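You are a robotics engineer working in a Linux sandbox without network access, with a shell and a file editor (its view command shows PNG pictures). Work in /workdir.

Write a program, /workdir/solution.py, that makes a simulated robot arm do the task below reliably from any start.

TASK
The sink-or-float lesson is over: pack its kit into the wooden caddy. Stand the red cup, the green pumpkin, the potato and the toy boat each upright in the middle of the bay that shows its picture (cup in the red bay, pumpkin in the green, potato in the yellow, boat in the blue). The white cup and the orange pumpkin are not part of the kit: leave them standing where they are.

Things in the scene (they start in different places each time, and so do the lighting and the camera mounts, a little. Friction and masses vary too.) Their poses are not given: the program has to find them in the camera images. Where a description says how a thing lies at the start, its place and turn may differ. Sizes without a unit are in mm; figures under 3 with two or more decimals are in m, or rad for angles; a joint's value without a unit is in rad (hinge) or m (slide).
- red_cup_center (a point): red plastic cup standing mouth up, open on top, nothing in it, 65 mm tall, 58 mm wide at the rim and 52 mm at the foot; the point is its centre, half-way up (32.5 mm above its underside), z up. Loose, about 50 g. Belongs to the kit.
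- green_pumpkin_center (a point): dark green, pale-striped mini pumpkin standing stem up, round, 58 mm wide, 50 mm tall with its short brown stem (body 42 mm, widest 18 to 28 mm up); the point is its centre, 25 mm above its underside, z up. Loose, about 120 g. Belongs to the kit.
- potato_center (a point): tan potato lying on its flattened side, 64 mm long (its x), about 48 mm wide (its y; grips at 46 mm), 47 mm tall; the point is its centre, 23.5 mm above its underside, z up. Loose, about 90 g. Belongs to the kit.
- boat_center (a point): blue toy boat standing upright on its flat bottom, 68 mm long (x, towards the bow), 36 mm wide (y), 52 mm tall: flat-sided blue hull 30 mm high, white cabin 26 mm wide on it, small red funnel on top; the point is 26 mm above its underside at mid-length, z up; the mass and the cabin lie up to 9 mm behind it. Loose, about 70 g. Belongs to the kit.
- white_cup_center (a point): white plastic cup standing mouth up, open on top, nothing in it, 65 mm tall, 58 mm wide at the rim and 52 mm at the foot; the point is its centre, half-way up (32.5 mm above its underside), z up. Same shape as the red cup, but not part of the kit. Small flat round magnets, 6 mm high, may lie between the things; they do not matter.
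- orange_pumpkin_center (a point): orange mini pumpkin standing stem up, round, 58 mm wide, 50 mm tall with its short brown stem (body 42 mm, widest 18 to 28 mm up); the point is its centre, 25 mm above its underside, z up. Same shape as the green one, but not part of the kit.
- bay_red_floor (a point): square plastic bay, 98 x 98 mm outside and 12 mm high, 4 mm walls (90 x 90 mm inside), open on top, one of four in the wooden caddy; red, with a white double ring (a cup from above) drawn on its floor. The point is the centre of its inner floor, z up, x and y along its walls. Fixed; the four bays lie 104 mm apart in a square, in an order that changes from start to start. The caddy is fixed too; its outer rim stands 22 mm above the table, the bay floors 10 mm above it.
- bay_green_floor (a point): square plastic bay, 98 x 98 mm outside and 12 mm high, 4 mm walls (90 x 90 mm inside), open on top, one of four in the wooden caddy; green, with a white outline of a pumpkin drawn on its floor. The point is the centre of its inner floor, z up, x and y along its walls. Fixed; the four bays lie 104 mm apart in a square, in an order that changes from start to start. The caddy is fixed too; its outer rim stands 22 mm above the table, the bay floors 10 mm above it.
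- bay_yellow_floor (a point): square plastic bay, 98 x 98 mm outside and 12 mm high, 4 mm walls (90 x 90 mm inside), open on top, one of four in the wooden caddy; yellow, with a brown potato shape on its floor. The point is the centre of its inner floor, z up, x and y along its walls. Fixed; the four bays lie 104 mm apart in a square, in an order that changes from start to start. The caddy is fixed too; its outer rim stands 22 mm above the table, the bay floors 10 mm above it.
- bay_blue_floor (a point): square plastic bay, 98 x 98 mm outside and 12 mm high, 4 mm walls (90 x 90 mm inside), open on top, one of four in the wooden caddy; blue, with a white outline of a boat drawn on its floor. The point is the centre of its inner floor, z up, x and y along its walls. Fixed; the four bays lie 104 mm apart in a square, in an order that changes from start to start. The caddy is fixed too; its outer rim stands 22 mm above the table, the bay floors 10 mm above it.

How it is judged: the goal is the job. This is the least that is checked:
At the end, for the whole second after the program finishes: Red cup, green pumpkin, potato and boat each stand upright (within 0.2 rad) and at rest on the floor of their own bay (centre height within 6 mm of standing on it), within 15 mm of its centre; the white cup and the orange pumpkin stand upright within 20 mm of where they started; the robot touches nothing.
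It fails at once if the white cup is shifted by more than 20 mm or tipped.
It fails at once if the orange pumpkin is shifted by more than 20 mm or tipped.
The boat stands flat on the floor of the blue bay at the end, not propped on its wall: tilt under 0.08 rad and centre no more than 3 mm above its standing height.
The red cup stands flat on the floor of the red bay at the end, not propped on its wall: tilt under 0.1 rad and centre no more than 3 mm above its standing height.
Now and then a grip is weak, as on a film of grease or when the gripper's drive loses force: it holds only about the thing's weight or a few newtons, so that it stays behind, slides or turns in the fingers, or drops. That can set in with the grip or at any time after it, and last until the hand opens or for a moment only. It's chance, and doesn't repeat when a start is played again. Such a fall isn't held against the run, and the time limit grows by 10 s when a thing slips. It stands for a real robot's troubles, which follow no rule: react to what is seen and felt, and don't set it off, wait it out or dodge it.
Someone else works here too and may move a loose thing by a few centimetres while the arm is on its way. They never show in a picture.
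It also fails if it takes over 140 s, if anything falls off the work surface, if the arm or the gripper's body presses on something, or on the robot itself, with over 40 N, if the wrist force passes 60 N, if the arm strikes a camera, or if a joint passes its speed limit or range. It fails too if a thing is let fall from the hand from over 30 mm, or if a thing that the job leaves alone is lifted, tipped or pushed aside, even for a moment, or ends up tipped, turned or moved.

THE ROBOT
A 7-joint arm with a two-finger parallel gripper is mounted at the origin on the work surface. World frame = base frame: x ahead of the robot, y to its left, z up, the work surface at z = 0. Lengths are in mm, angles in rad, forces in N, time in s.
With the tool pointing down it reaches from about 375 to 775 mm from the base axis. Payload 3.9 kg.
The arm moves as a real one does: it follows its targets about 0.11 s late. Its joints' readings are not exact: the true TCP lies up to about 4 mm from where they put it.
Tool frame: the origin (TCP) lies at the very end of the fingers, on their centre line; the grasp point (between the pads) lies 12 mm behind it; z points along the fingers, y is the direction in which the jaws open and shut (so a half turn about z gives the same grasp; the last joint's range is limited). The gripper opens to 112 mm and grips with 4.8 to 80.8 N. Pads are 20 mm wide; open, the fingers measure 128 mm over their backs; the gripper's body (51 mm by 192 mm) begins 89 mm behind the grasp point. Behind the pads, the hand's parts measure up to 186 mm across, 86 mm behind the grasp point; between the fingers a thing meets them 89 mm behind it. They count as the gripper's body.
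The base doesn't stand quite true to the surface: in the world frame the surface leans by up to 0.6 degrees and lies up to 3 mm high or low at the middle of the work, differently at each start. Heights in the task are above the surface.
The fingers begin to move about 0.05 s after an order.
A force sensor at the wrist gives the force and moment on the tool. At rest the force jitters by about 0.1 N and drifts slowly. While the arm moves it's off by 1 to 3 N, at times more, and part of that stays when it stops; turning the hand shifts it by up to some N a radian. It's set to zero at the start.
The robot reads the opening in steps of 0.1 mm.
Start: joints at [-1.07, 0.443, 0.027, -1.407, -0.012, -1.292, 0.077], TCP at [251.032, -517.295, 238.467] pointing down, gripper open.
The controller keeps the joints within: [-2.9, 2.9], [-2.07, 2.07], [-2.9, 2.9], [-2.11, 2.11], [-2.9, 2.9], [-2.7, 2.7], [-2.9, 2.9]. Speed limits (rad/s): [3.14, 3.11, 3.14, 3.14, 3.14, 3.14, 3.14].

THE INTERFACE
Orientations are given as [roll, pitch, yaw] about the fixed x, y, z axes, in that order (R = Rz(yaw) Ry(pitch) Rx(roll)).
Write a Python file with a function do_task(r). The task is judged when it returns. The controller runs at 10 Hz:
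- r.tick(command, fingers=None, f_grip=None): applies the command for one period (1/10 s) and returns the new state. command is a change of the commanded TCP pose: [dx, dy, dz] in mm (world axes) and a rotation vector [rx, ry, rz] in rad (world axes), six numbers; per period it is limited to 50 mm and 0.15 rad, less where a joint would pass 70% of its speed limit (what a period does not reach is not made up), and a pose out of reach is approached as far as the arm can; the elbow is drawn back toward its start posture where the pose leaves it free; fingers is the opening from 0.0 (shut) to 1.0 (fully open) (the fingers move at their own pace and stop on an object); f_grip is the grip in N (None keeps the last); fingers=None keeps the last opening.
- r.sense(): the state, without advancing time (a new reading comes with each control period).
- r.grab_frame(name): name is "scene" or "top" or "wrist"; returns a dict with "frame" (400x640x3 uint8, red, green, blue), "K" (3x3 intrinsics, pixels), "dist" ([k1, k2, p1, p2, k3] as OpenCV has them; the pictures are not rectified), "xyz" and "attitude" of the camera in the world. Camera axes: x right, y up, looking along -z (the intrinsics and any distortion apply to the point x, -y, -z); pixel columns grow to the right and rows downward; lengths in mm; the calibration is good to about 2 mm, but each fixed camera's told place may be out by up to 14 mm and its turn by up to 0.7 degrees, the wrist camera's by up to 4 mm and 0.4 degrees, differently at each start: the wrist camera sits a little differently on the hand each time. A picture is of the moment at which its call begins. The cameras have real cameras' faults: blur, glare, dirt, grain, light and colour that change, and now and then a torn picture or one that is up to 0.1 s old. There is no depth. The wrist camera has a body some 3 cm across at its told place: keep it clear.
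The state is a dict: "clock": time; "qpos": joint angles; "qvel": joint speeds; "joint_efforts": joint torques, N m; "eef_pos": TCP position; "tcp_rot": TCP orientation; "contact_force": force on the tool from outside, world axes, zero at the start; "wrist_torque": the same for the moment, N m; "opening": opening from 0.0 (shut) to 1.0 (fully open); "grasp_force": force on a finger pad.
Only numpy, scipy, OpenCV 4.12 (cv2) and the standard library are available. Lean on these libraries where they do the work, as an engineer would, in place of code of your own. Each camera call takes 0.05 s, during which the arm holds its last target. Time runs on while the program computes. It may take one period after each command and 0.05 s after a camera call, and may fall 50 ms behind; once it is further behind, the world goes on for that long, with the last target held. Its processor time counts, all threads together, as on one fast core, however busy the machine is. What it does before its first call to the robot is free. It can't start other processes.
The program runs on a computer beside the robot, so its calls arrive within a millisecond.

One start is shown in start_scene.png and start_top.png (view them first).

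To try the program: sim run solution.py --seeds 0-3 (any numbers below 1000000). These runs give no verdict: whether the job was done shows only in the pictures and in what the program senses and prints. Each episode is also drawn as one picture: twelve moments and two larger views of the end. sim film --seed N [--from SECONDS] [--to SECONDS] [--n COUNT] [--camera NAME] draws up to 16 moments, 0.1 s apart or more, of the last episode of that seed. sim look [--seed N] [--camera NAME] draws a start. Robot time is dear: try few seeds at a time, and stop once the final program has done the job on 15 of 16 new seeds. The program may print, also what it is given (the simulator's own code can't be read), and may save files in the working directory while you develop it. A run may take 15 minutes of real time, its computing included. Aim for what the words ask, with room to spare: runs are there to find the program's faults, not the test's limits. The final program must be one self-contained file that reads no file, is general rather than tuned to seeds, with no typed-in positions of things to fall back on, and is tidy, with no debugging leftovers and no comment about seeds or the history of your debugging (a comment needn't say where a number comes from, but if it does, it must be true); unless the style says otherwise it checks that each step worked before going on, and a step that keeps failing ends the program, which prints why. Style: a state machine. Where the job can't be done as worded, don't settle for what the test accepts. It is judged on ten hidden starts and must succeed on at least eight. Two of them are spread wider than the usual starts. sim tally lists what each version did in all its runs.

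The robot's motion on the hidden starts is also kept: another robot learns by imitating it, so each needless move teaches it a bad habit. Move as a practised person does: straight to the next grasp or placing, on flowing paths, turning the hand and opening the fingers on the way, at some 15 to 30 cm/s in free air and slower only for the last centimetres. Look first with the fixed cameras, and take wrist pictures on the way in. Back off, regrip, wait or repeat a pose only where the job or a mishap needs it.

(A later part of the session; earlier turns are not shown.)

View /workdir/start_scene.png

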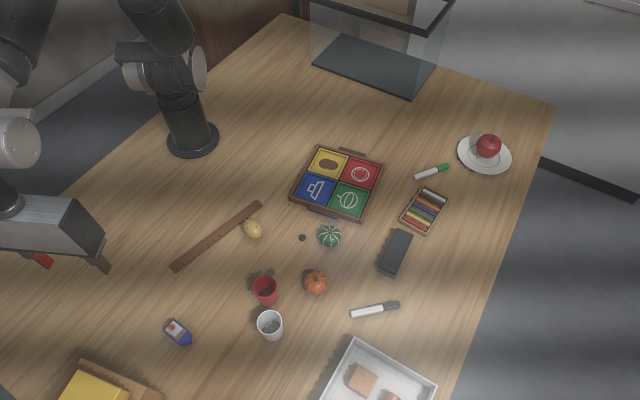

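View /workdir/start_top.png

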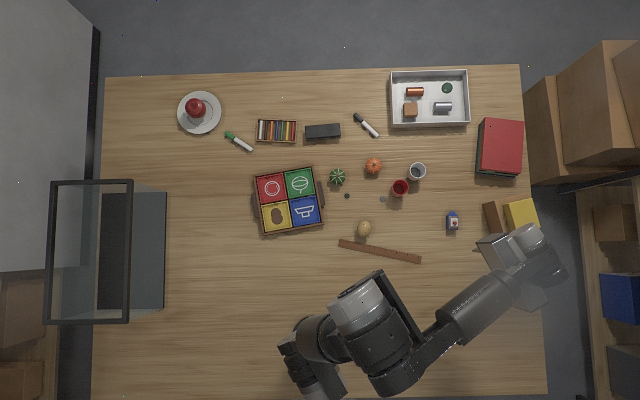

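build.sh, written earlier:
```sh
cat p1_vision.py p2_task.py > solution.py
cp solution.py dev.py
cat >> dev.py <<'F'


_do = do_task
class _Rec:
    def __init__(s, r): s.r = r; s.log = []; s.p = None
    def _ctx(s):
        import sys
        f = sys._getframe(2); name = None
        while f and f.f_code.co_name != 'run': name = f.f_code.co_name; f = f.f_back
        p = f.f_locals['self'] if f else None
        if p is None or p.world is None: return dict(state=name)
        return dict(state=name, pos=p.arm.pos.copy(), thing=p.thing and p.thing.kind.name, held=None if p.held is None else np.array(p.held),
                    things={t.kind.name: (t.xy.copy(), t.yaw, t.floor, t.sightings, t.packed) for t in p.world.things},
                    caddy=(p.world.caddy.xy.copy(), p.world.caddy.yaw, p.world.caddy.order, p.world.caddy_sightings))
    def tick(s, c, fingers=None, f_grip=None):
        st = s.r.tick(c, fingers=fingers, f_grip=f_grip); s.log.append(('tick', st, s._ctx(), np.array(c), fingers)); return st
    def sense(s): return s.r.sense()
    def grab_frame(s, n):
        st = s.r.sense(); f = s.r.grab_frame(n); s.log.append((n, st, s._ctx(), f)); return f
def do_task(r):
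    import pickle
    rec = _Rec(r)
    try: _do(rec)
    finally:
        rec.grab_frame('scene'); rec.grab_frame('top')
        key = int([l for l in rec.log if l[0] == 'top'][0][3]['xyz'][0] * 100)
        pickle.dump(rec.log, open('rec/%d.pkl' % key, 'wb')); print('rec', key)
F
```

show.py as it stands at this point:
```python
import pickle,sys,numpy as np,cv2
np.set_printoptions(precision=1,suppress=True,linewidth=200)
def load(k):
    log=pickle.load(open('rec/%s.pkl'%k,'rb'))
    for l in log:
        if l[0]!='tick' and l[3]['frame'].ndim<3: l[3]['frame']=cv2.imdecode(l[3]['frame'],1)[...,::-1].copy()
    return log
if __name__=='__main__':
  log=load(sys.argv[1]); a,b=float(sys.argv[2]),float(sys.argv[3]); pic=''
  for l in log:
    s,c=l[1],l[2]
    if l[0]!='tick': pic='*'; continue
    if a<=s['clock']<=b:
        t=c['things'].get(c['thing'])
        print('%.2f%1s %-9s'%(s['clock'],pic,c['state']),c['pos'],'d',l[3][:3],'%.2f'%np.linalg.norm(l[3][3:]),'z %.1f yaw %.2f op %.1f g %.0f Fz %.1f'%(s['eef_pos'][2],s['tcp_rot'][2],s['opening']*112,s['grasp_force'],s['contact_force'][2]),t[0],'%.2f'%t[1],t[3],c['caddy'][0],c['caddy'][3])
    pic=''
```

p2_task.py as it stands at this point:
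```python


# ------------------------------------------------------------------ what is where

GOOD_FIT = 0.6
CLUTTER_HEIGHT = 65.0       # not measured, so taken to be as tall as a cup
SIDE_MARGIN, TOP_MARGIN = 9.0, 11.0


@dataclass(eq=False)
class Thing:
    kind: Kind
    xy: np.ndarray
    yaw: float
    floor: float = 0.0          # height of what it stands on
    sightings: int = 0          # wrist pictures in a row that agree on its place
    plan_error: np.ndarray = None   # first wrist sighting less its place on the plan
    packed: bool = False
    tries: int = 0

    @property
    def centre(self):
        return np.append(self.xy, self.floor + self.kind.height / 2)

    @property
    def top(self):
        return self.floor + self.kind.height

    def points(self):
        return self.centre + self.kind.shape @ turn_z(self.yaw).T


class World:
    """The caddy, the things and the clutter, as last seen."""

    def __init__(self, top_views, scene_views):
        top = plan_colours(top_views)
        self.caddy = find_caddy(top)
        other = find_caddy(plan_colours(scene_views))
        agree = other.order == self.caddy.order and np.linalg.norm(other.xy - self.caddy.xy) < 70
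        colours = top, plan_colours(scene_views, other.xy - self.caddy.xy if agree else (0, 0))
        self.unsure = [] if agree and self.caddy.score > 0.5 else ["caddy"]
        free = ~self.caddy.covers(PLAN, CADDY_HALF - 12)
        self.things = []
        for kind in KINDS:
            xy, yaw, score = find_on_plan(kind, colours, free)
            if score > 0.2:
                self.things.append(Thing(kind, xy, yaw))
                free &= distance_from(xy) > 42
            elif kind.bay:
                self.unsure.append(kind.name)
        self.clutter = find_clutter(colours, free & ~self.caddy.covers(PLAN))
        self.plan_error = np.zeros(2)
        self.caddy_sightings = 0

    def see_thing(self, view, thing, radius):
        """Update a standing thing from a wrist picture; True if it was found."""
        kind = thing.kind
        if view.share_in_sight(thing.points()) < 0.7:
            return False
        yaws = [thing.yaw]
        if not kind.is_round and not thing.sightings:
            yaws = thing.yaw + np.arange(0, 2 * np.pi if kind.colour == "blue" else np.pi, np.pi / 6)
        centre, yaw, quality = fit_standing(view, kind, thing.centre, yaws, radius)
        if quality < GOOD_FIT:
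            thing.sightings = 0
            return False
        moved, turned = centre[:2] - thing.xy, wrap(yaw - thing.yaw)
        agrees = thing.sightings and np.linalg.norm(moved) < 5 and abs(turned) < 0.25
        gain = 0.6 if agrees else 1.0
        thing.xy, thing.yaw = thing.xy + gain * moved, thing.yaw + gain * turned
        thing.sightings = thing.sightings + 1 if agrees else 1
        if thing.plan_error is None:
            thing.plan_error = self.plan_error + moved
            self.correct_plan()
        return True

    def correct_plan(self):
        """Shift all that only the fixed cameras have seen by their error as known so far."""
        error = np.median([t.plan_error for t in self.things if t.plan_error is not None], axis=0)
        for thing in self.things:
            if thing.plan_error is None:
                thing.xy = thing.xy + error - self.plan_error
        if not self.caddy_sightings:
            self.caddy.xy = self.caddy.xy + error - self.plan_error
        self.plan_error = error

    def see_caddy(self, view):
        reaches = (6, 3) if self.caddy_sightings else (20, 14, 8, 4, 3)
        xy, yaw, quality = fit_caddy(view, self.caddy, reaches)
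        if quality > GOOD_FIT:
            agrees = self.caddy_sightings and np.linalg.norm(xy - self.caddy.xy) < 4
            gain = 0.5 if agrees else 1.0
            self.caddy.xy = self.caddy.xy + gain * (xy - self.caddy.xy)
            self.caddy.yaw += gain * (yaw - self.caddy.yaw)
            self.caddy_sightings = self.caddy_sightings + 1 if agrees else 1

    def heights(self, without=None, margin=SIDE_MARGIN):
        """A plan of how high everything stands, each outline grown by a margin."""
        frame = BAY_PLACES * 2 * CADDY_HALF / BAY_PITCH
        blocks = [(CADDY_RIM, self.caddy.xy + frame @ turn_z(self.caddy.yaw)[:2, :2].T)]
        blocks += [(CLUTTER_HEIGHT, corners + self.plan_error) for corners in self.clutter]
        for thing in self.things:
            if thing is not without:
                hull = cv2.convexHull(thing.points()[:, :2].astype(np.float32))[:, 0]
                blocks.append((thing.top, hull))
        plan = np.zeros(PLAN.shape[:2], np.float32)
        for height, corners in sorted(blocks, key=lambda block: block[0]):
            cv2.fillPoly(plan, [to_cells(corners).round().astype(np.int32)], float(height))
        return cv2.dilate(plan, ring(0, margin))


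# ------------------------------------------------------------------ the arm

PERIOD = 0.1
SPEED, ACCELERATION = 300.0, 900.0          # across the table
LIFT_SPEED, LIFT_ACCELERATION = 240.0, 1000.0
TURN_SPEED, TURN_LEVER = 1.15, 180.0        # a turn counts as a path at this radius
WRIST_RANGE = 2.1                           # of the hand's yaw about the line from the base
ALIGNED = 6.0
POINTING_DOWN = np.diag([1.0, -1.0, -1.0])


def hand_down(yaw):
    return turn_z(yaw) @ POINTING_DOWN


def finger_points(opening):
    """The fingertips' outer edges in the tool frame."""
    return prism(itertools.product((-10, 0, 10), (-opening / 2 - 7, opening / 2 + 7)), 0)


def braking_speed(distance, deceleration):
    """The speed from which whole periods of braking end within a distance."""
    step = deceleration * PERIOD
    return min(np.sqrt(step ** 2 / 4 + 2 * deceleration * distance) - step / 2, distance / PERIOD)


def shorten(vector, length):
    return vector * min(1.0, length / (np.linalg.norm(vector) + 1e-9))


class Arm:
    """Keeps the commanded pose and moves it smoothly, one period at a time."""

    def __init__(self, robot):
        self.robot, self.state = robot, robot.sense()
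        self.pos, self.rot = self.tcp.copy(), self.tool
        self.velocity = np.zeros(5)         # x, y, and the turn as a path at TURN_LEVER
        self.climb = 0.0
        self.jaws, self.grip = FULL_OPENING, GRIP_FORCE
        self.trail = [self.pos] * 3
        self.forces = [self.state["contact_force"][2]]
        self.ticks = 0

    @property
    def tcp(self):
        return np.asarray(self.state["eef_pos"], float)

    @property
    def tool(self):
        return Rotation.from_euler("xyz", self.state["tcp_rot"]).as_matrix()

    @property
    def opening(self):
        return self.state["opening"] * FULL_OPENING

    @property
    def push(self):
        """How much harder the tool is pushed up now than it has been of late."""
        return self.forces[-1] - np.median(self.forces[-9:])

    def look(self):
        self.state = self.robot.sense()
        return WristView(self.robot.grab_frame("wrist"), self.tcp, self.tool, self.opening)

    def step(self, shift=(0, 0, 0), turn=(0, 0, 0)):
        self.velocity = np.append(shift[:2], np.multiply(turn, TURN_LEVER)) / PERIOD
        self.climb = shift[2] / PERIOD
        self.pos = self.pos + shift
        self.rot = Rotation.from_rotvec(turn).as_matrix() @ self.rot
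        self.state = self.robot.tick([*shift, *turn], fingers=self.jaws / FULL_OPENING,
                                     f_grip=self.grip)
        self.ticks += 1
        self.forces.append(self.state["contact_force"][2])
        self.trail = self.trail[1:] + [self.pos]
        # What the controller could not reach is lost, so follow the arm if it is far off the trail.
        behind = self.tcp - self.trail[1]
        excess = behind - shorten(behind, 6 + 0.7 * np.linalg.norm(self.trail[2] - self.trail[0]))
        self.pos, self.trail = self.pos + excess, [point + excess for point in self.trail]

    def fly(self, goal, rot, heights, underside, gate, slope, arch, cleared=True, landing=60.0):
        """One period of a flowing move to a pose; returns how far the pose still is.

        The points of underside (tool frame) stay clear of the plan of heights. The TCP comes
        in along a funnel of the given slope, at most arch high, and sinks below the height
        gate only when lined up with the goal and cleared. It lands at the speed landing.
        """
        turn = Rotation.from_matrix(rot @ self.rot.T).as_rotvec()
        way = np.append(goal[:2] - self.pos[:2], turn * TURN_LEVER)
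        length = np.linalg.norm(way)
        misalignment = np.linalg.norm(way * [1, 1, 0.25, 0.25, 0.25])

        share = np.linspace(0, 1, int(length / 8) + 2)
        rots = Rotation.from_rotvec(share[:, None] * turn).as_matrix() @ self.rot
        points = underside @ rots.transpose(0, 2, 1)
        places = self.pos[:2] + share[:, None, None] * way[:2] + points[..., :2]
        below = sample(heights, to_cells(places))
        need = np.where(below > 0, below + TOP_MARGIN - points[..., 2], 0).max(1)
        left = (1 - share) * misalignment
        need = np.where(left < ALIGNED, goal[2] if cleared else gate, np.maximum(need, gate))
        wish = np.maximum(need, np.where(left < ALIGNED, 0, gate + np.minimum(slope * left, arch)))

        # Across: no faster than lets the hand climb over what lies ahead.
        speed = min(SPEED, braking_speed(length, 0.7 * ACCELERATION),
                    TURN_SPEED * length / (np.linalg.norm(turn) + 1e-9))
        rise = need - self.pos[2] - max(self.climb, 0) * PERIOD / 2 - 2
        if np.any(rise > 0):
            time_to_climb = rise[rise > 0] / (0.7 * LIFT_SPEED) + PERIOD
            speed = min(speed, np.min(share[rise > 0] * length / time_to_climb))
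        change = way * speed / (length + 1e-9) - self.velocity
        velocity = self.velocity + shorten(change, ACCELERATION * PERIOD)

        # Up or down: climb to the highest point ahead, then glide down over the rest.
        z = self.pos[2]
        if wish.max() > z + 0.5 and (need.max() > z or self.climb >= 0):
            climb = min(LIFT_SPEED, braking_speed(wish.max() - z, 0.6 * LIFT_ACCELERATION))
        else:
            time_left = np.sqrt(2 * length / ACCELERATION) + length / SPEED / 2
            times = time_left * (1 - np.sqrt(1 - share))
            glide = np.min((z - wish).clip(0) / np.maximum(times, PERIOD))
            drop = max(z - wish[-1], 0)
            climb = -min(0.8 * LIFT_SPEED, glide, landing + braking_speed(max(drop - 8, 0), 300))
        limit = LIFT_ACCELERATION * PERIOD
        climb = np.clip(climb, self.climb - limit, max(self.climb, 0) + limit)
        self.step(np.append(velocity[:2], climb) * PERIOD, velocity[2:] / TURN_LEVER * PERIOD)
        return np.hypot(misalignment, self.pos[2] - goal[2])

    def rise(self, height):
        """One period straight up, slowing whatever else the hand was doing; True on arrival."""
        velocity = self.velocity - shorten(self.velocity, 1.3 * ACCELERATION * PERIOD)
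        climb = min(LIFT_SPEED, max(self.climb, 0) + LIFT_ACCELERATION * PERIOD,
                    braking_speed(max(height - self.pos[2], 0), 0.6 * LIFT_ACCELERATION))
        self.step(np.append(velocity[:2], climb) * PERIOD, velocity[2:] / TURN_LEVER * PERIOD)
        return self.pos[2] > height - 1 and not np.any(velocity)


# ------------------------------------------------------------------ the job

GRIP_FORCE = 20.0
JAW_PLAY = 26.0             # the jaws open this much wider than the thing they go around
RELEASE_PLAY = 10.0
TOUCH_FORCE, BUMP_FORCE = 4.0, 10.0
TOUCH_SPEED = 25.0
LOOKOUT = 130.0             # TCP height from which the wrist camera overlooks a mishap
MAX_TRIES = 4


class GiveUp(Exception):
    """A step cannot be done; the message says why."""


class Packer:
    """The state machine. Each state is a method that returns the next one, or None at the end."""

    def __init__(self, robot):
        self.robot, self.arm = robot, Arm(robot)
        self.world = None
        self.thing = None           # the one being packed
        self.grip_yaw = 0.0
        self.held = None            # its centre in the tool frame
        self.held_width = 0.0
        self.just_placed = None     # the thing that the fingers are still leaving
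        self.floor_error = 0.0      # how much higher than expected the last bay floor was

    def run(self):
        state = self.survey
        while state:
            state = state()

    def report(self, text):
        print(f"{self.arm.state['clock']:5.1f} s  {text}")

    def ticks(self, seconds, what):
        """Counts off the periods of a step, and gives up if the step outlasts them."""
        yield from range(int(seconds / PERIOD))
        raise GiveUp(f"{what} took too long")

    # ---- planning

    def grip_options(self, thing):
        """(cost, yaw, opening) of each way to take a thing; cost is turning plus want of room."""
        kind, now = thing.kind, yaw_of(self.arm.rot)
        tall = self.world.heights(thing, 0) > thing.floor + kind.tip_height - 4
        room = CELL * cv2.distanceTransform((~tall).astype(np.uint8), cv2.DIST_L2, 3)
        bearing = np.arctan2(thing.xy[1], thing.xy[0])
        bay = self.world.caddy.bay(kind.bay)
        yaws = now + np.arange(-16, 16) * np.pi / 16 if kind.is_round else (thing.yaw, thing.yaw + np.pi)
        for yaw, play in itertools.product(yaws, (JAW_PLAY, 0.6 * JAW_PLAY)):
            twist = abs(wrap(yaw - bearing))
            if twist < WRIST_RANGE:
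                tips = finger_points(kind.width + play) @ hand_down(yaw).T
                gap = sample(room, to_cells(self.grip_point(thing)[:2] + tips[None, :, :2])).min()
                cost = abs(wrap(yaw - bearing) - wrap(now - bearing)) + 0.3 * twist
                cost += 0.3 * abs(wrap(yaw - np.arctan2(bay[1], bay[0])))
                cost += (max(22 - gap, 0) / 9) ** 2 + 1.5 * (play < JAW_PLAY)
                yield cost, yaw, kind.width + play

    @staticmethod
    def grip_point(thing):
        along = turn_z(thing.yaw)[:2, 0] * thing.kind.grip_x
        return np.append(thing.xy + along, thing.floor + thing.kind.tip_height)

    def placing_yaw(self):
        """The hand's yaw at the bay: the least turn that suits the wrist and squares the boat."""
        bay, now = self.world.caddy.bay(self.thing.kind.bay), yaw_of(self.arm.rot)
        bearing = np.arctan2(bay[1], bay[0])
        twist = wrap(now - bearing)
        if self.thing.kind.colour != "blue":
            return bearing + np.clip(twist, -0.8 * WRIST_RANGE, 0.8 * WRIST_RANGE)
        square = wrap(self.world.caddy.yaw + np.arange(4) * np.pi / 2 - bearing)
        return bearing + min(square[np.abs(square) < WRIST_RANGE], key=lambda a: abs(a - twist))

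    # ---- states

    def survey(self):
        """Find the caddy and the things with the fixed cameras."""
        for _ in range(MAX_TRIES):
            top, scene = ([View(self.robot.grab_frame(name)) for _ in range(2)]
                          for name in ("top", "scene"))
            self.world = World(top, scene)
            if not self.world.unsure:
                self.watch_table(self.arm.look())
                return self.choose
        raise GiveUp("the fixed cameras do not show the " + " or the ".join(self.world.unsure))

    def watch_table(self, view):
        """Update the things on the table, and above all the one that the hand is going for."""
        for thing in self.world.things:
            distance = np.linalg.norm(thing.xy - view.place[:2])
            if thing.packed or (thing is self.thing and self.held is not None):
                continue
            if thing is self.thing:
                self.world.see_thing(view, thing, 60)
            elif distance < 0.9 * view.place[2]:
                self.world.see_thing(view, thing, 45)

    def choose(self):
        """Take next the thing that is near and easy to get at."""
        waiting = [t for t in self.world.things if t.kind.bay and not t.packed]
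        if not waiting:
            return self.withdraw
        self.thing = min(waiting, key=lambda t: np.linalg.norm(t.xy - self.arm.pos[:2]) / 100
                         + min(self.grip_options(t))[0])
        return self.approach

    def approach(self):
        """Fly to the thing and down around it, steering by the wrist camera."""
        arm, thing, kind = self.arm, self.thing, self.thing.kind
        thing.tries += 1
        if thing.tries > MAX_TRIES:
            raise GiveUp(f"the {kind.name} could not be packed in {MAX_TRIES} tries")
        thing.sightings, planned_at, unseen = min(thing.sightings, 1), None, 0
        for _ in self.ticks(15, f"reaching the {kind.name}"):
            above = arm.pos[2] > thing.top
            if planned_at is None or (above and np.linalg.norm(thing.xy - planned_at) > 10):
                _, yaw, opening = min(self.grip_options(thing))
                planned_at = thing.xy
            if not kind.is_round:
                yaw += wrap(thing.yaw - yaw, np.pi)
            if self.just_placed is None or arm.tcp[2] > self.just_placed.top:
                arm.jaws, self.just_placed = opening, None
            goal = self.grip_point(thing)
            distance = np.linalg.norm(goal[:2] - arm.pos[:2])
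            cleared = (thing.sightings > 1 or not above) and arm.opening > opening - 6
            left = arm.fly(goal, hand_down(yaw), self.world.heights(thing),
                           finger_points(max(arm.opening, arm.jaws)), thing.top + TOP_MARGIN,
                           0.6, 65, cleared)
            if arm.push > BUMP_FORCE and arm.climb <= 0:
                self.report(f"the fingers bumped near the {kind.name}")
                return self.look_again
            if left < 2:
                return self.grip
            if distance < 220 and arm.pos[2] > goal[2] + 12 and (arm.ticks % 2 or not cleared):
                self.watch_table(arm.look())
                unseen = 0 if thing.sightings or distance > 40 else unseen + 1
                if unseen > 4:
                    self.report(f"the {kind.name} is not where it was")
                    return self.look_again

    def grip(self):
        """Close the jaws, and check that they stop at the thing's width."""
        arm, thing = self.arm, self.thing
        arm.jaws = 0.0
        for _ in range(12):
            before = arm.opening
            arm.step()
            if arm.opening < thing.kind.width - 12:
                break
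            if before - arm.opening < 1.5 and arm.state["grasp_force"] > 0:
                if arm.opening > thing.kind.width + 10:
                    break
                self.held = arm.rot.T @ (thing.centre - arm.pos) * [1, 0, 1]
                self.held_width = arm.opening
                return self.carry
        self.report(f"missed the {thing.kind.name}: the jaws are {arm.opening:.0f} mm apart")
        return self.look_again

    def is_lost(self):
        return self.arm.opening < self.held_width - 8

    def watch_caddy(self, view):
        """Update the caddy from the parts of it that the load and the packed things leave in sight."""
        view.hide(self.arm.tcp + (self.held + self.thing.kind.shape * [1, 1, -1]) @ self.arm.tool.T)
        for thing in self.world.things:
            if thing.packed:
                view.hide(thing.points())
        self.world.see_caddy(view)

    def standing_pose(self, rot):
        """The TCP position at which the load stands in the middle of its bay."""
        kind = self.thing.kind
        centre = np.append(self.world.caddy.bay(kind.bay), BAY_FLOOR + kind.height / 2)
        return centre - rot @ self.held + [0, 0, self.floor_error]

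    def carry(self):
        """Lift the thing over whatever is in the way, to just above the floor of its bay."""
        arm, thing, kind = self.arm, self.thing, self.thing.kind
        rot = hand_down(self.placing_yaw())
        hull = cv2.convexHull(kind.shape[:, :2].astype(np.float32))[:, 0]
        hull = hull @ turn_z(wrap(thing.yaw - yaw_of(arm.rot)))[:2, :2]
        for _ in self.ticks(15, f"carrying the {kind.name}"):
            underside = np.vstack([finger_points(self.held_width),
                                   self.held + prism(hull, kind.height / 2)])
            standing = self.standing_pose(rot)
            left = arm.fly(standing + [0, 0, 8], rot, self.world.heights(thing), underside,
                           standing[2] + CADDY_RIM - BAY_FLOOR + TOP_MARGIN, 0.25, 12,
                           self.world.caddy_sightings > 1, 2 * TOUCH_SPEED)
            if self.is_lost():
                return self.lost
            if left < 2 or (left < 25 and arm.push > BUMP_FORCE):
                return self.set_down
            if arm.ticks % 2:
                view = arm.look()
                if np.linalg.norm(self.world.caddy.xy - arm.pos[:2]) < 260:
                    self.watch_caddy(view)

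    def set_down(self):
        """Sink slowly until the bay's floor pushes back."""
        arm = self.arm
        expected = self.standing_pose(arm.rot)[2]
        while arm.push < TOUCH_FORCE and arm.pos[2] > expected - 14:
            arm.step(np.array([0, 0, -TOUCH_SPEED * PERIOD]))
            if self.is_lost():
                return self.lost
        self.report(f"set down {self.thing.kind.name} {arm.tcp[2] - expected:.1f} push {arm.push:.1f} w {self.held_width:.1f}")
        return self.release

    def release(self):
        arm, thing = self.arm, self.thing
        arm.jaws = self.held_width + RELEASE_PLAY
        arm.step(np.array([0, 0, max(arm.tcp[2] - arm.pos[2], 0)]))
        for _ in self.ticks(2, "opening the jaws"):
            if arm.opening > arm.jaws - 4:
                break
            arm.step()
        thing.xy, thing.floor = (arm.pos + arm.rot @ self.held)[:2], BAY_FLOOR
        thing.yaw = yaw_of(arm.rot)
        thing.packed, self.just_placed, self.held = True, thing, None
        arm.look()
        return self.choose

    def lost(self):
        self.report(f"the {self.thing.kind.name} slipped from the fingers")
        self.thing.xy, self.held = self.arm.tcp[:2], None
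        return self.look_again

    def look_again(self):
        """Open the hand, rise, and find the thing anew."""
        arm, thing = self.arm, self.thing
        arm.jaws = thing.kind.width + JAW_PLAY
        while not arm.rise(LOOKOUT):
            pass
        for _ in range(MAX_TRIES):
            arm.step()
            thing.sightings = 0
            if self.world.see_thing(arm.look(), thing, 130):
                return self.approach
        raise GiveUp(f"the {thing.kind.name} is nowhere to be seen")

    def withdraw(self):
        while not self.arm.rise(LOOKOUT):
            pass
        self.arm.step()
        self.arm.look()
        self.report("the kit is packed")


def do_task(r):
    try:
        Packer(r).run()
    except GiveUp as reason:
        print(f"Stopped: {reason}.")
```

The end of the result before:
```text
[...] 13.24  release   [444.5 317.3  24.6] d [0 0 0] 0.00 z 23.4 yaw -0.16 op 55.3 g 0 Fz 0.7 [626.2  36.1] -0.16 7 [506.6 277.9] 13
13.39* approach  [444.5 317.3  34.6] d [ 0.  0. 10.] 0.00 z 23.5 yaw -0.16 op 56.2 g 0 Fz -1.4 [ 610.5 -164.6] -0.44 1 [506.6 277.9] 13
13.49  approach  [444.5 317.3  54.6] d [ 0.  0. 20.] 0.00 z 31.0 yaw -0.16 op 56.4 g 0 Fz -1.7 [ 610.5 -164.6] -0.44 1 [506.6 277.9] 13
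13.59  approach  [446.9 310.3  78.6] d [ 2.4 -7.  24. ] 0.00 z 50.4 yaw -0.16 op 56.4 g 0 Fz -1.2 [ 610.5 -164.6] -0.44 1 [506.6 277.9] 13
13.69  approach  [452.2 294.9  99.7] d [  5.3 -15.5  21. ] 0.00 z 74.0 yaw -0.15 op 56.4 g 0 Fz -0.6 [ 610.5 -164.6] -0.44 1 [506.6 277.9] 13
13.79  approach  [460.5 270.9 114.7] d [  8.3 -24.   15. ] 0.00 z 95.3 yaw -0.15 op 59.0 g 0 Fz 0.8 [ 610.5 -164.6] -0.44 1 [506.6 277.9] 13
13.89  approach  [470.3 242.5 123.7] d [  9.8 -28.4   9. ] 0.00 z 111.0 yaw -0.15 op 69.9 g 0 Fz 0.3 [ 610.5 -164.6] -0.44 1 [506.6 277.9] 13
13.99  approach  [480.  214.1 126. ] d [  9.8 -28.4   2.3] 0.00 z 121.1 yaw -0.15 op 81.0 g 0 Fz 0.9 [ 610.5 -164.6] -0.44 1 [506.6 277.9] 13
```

```bash
cd /workdir; df -h . | tail -1; rm rec/34682.pkl; python3 - <<'E'
s=open('build.sh').read()
s=s.replace("pickle.dump(rec.log, open('rec/%d.pkl' % key, 'wb')); print","[pickle.dump(rec.log[i:i+80], open('rec/%d_%02d.pkl' % (key,i//80), 'wb')) for i in range(0,len(rec.log),80)]; print")
s=s.replace("    import pickle\n","    import pickle, glob, os\n").replace("        [pickle","        [os.remove(f) for f in glob.glob('rec/%d_*'%key)]\n        [pickle")
open('build.sh','w').write(s)
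s=open('show.py').read()
s=s.replace("log=pickle.load(open('rec/%s.pkl'%k,'rb'))","import glob; log=sum([pickle.load(open(f,'rb')) for f in sorted(glob.glob('rec/%s_*.pkl'%k))],[])")
open('show.py','w').write(s)
E
mv rec/33081.pkl rec/33081_00.pkl
sed -i 's/^GRIP_FORCE = 20.0/GRIP_FORCE = 14.0/; s/^TOUCH_SPEED = 25.0/TOUCH_SPEED = 20.0/' p2_task.py; bash build.sh; sim run dev.py --seeds 2-9
```

```text
/dev/vda        252G  2.2G   79G   3% /
seed 2: ran (29.14 s, 0.09 s of it while the program computed)
  peaks (forces smoothed over 0.04 s; joint_speed as a share of its limit): {'wrist_N': 25.54, 'joint_speed': 0.43}; upsets: ['red_cup was moved 19 mm at 7.3 s']
  printed:
      6.0 s  set down green pumpkin 2.6 push 18.2 w 57.3
     11.7 s  set down red cup -3.5 push 22.8 w 57.2
     17.6 s  set down potato 1.3 push 17.4 w 46.2
     21.8 s  the boat slipped from the fingers
     26.6 s  set down boat 3.0 push 14.0 w 35.9
     27.7 s  the kit is packed
    rec 33514
seed 3: ran (25.51 s, 0.11 s of it while the program computed)
  peaks (forces smoothed over 0.04 s; joint_speed as a share of its limit): {'wrist_N': 26.01, 'joint_speed': 0.34}; upsets: ['red_cup was moved 25 mm at 1.1 s']
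  printed:
      6.5 s  set down red cup 2.1 push 21.6 w 55.4
     11.6 s  set down green pumpkin -0.1 push 26.0 w 57.4
     16.9 s  set down potato 2.3 push 20.4 w 46.9
     23.0 s  set down boat 0.6 push 4.6 w 35.9
     24.1 s  the kit is packed
    rec 33569
seed 4: ran (25.1 s, 0.1 s of it while the program computed)
  peaks (forces smoothed over 0.04 s; joint_speed as a share of its limit): {'wrist_N': 29.22, 'joint_speed': 0.49}
  printed:
      6.1 s  set down green pumpkin -0.3 push 31.5 w 57.3
     11.2 s  set down potato 0.3 push 29.5 w 45.9
     17.1 s  set down red cup 1.0 push 23.6 w 56.0
     22.6 s  set down boat -0.2 push 20.5 w 36.0
     23.6 s  the kit is packed
    rec 33013
seed 5: ran (28.71 s, 0.16 s of it while the program computed)
  peaks (forces smoothed over 0.04 s; joint_speed as a share of its limit): {'wrist_N': 28.42, 'joint_speed': 0.2}
  printed:
      6.5 s  set down red cup 4.3 push 14.9 w 56.4
     13.3 s  set down green pumpkin 4.3 push 21.9 w 57.0
     18.9 s  set down boat 1.6 push 19.0 w 35.9
     26.1 s  set down potato 4.6 push 26.6 w 45.9
     27.2 s  the kit is packed
    rec 33355
seed 6: ran (29.08 s, 0.08 s of it while the program computed)
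  peaks (forces smoothed over 0.04 s; joint_speed as a share of its limit): {'wrist_N': 28.5, 'joint_speed': 0.46}
  printed:
      6.8 s  set down boat 1.6 push 30.2 w 35.9
     13.0 s  set down red cup 1.1 push 28.8 w 56.2
     18.4 s  set down green pumpkin 0.9 push 15.0 w 57.4
     26.6 s  set down potato -1.2 push 21.0 w 45.9
     27.6 s  the kit is packed
    rec 36691
seed 7: ran (25.68 s, 0.08 s of it while the program computed)
  peaks (forces smoothed over 0.04 s; joint_speed as a share of its limit): {'wrist_N': 25.77, 'joint_speed': 0.42}
  printed:
      6.1 s  set down red cup 5.2 push 15.3 w 56.5
     11.2 s  set down green pumpkin 3.2 push 11.0 w 57.3
     17.2 s  set down boat 1.9 push 27.5 w 35.9
     23.2 s  set down potato 1.0 push 26.5 w 45.9
     24.2 s  the kit is packed
    rec 30746
seed 8: ran (28.69 s, 0.09 s of it while the program computed)
  peaks (forces smoothed over 0.04 s; joint_speed as a share of its limit): {'wrist_N': 27.86, 'joint_speed': 0.46}; upsets: ['red_cup was moved 16 mm at 1.7 s']
  printed:
      6.4 s  set down potato -0.4 push 26.3 w 46.3
     12.9 s  set down boat 0.8 push 8.2 w 36.1
     19.5 s  set down red cup -0.3 push 25.7 w 55.7
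     26.2 s  set down green pumpkin 3.4 push 31.7 w 57.0
     27.2 s  the kit is packed
    rec 36001
seed 9: ran (29.89 s, 0.09 s of it while the program computed)
  peaks (forces smoothed over 0.04 s; joint_speed as a share of its limit): {'wrist_N': 25.57, 'joint_speed': 0.45}; upsets: ['red_cup was moved 22 mm at 1.3 s']
  printed:
      7.0 s  set down red cup -2.9 push 16.9 w 56.8
     13.0 s  set down boat 0.8 push 15.7 w 35.9
     19.5 s  set down green pumpkin -1.0 push 22.3 w 57.2
     27.4 s  set down potato -1.5 push 23.1 w 45.9
     28.4 s  the kit is packed
    rec 34826
seed 2 drawn, picture: /workdir/pics/film_26_2.png
seed 3 drawn, picture: /workdir/pics/film_26_3.png
seed 4 drawn, picture: /workdir/pics/film_26_4.png
seed 5 drawn, picture: /workdir/pics/film_26_5.png
seed 6 drawn, picture: /workdir/pics/film_26_6.png
seed 7 drawn, picture: /workdir/pics/film_26_7.png
seed 8 drawn, picture: /workdir/pics/film_26_8.png
seed 9 drawn, picture: /workdir/pics/film_26_9.png
8 run
```

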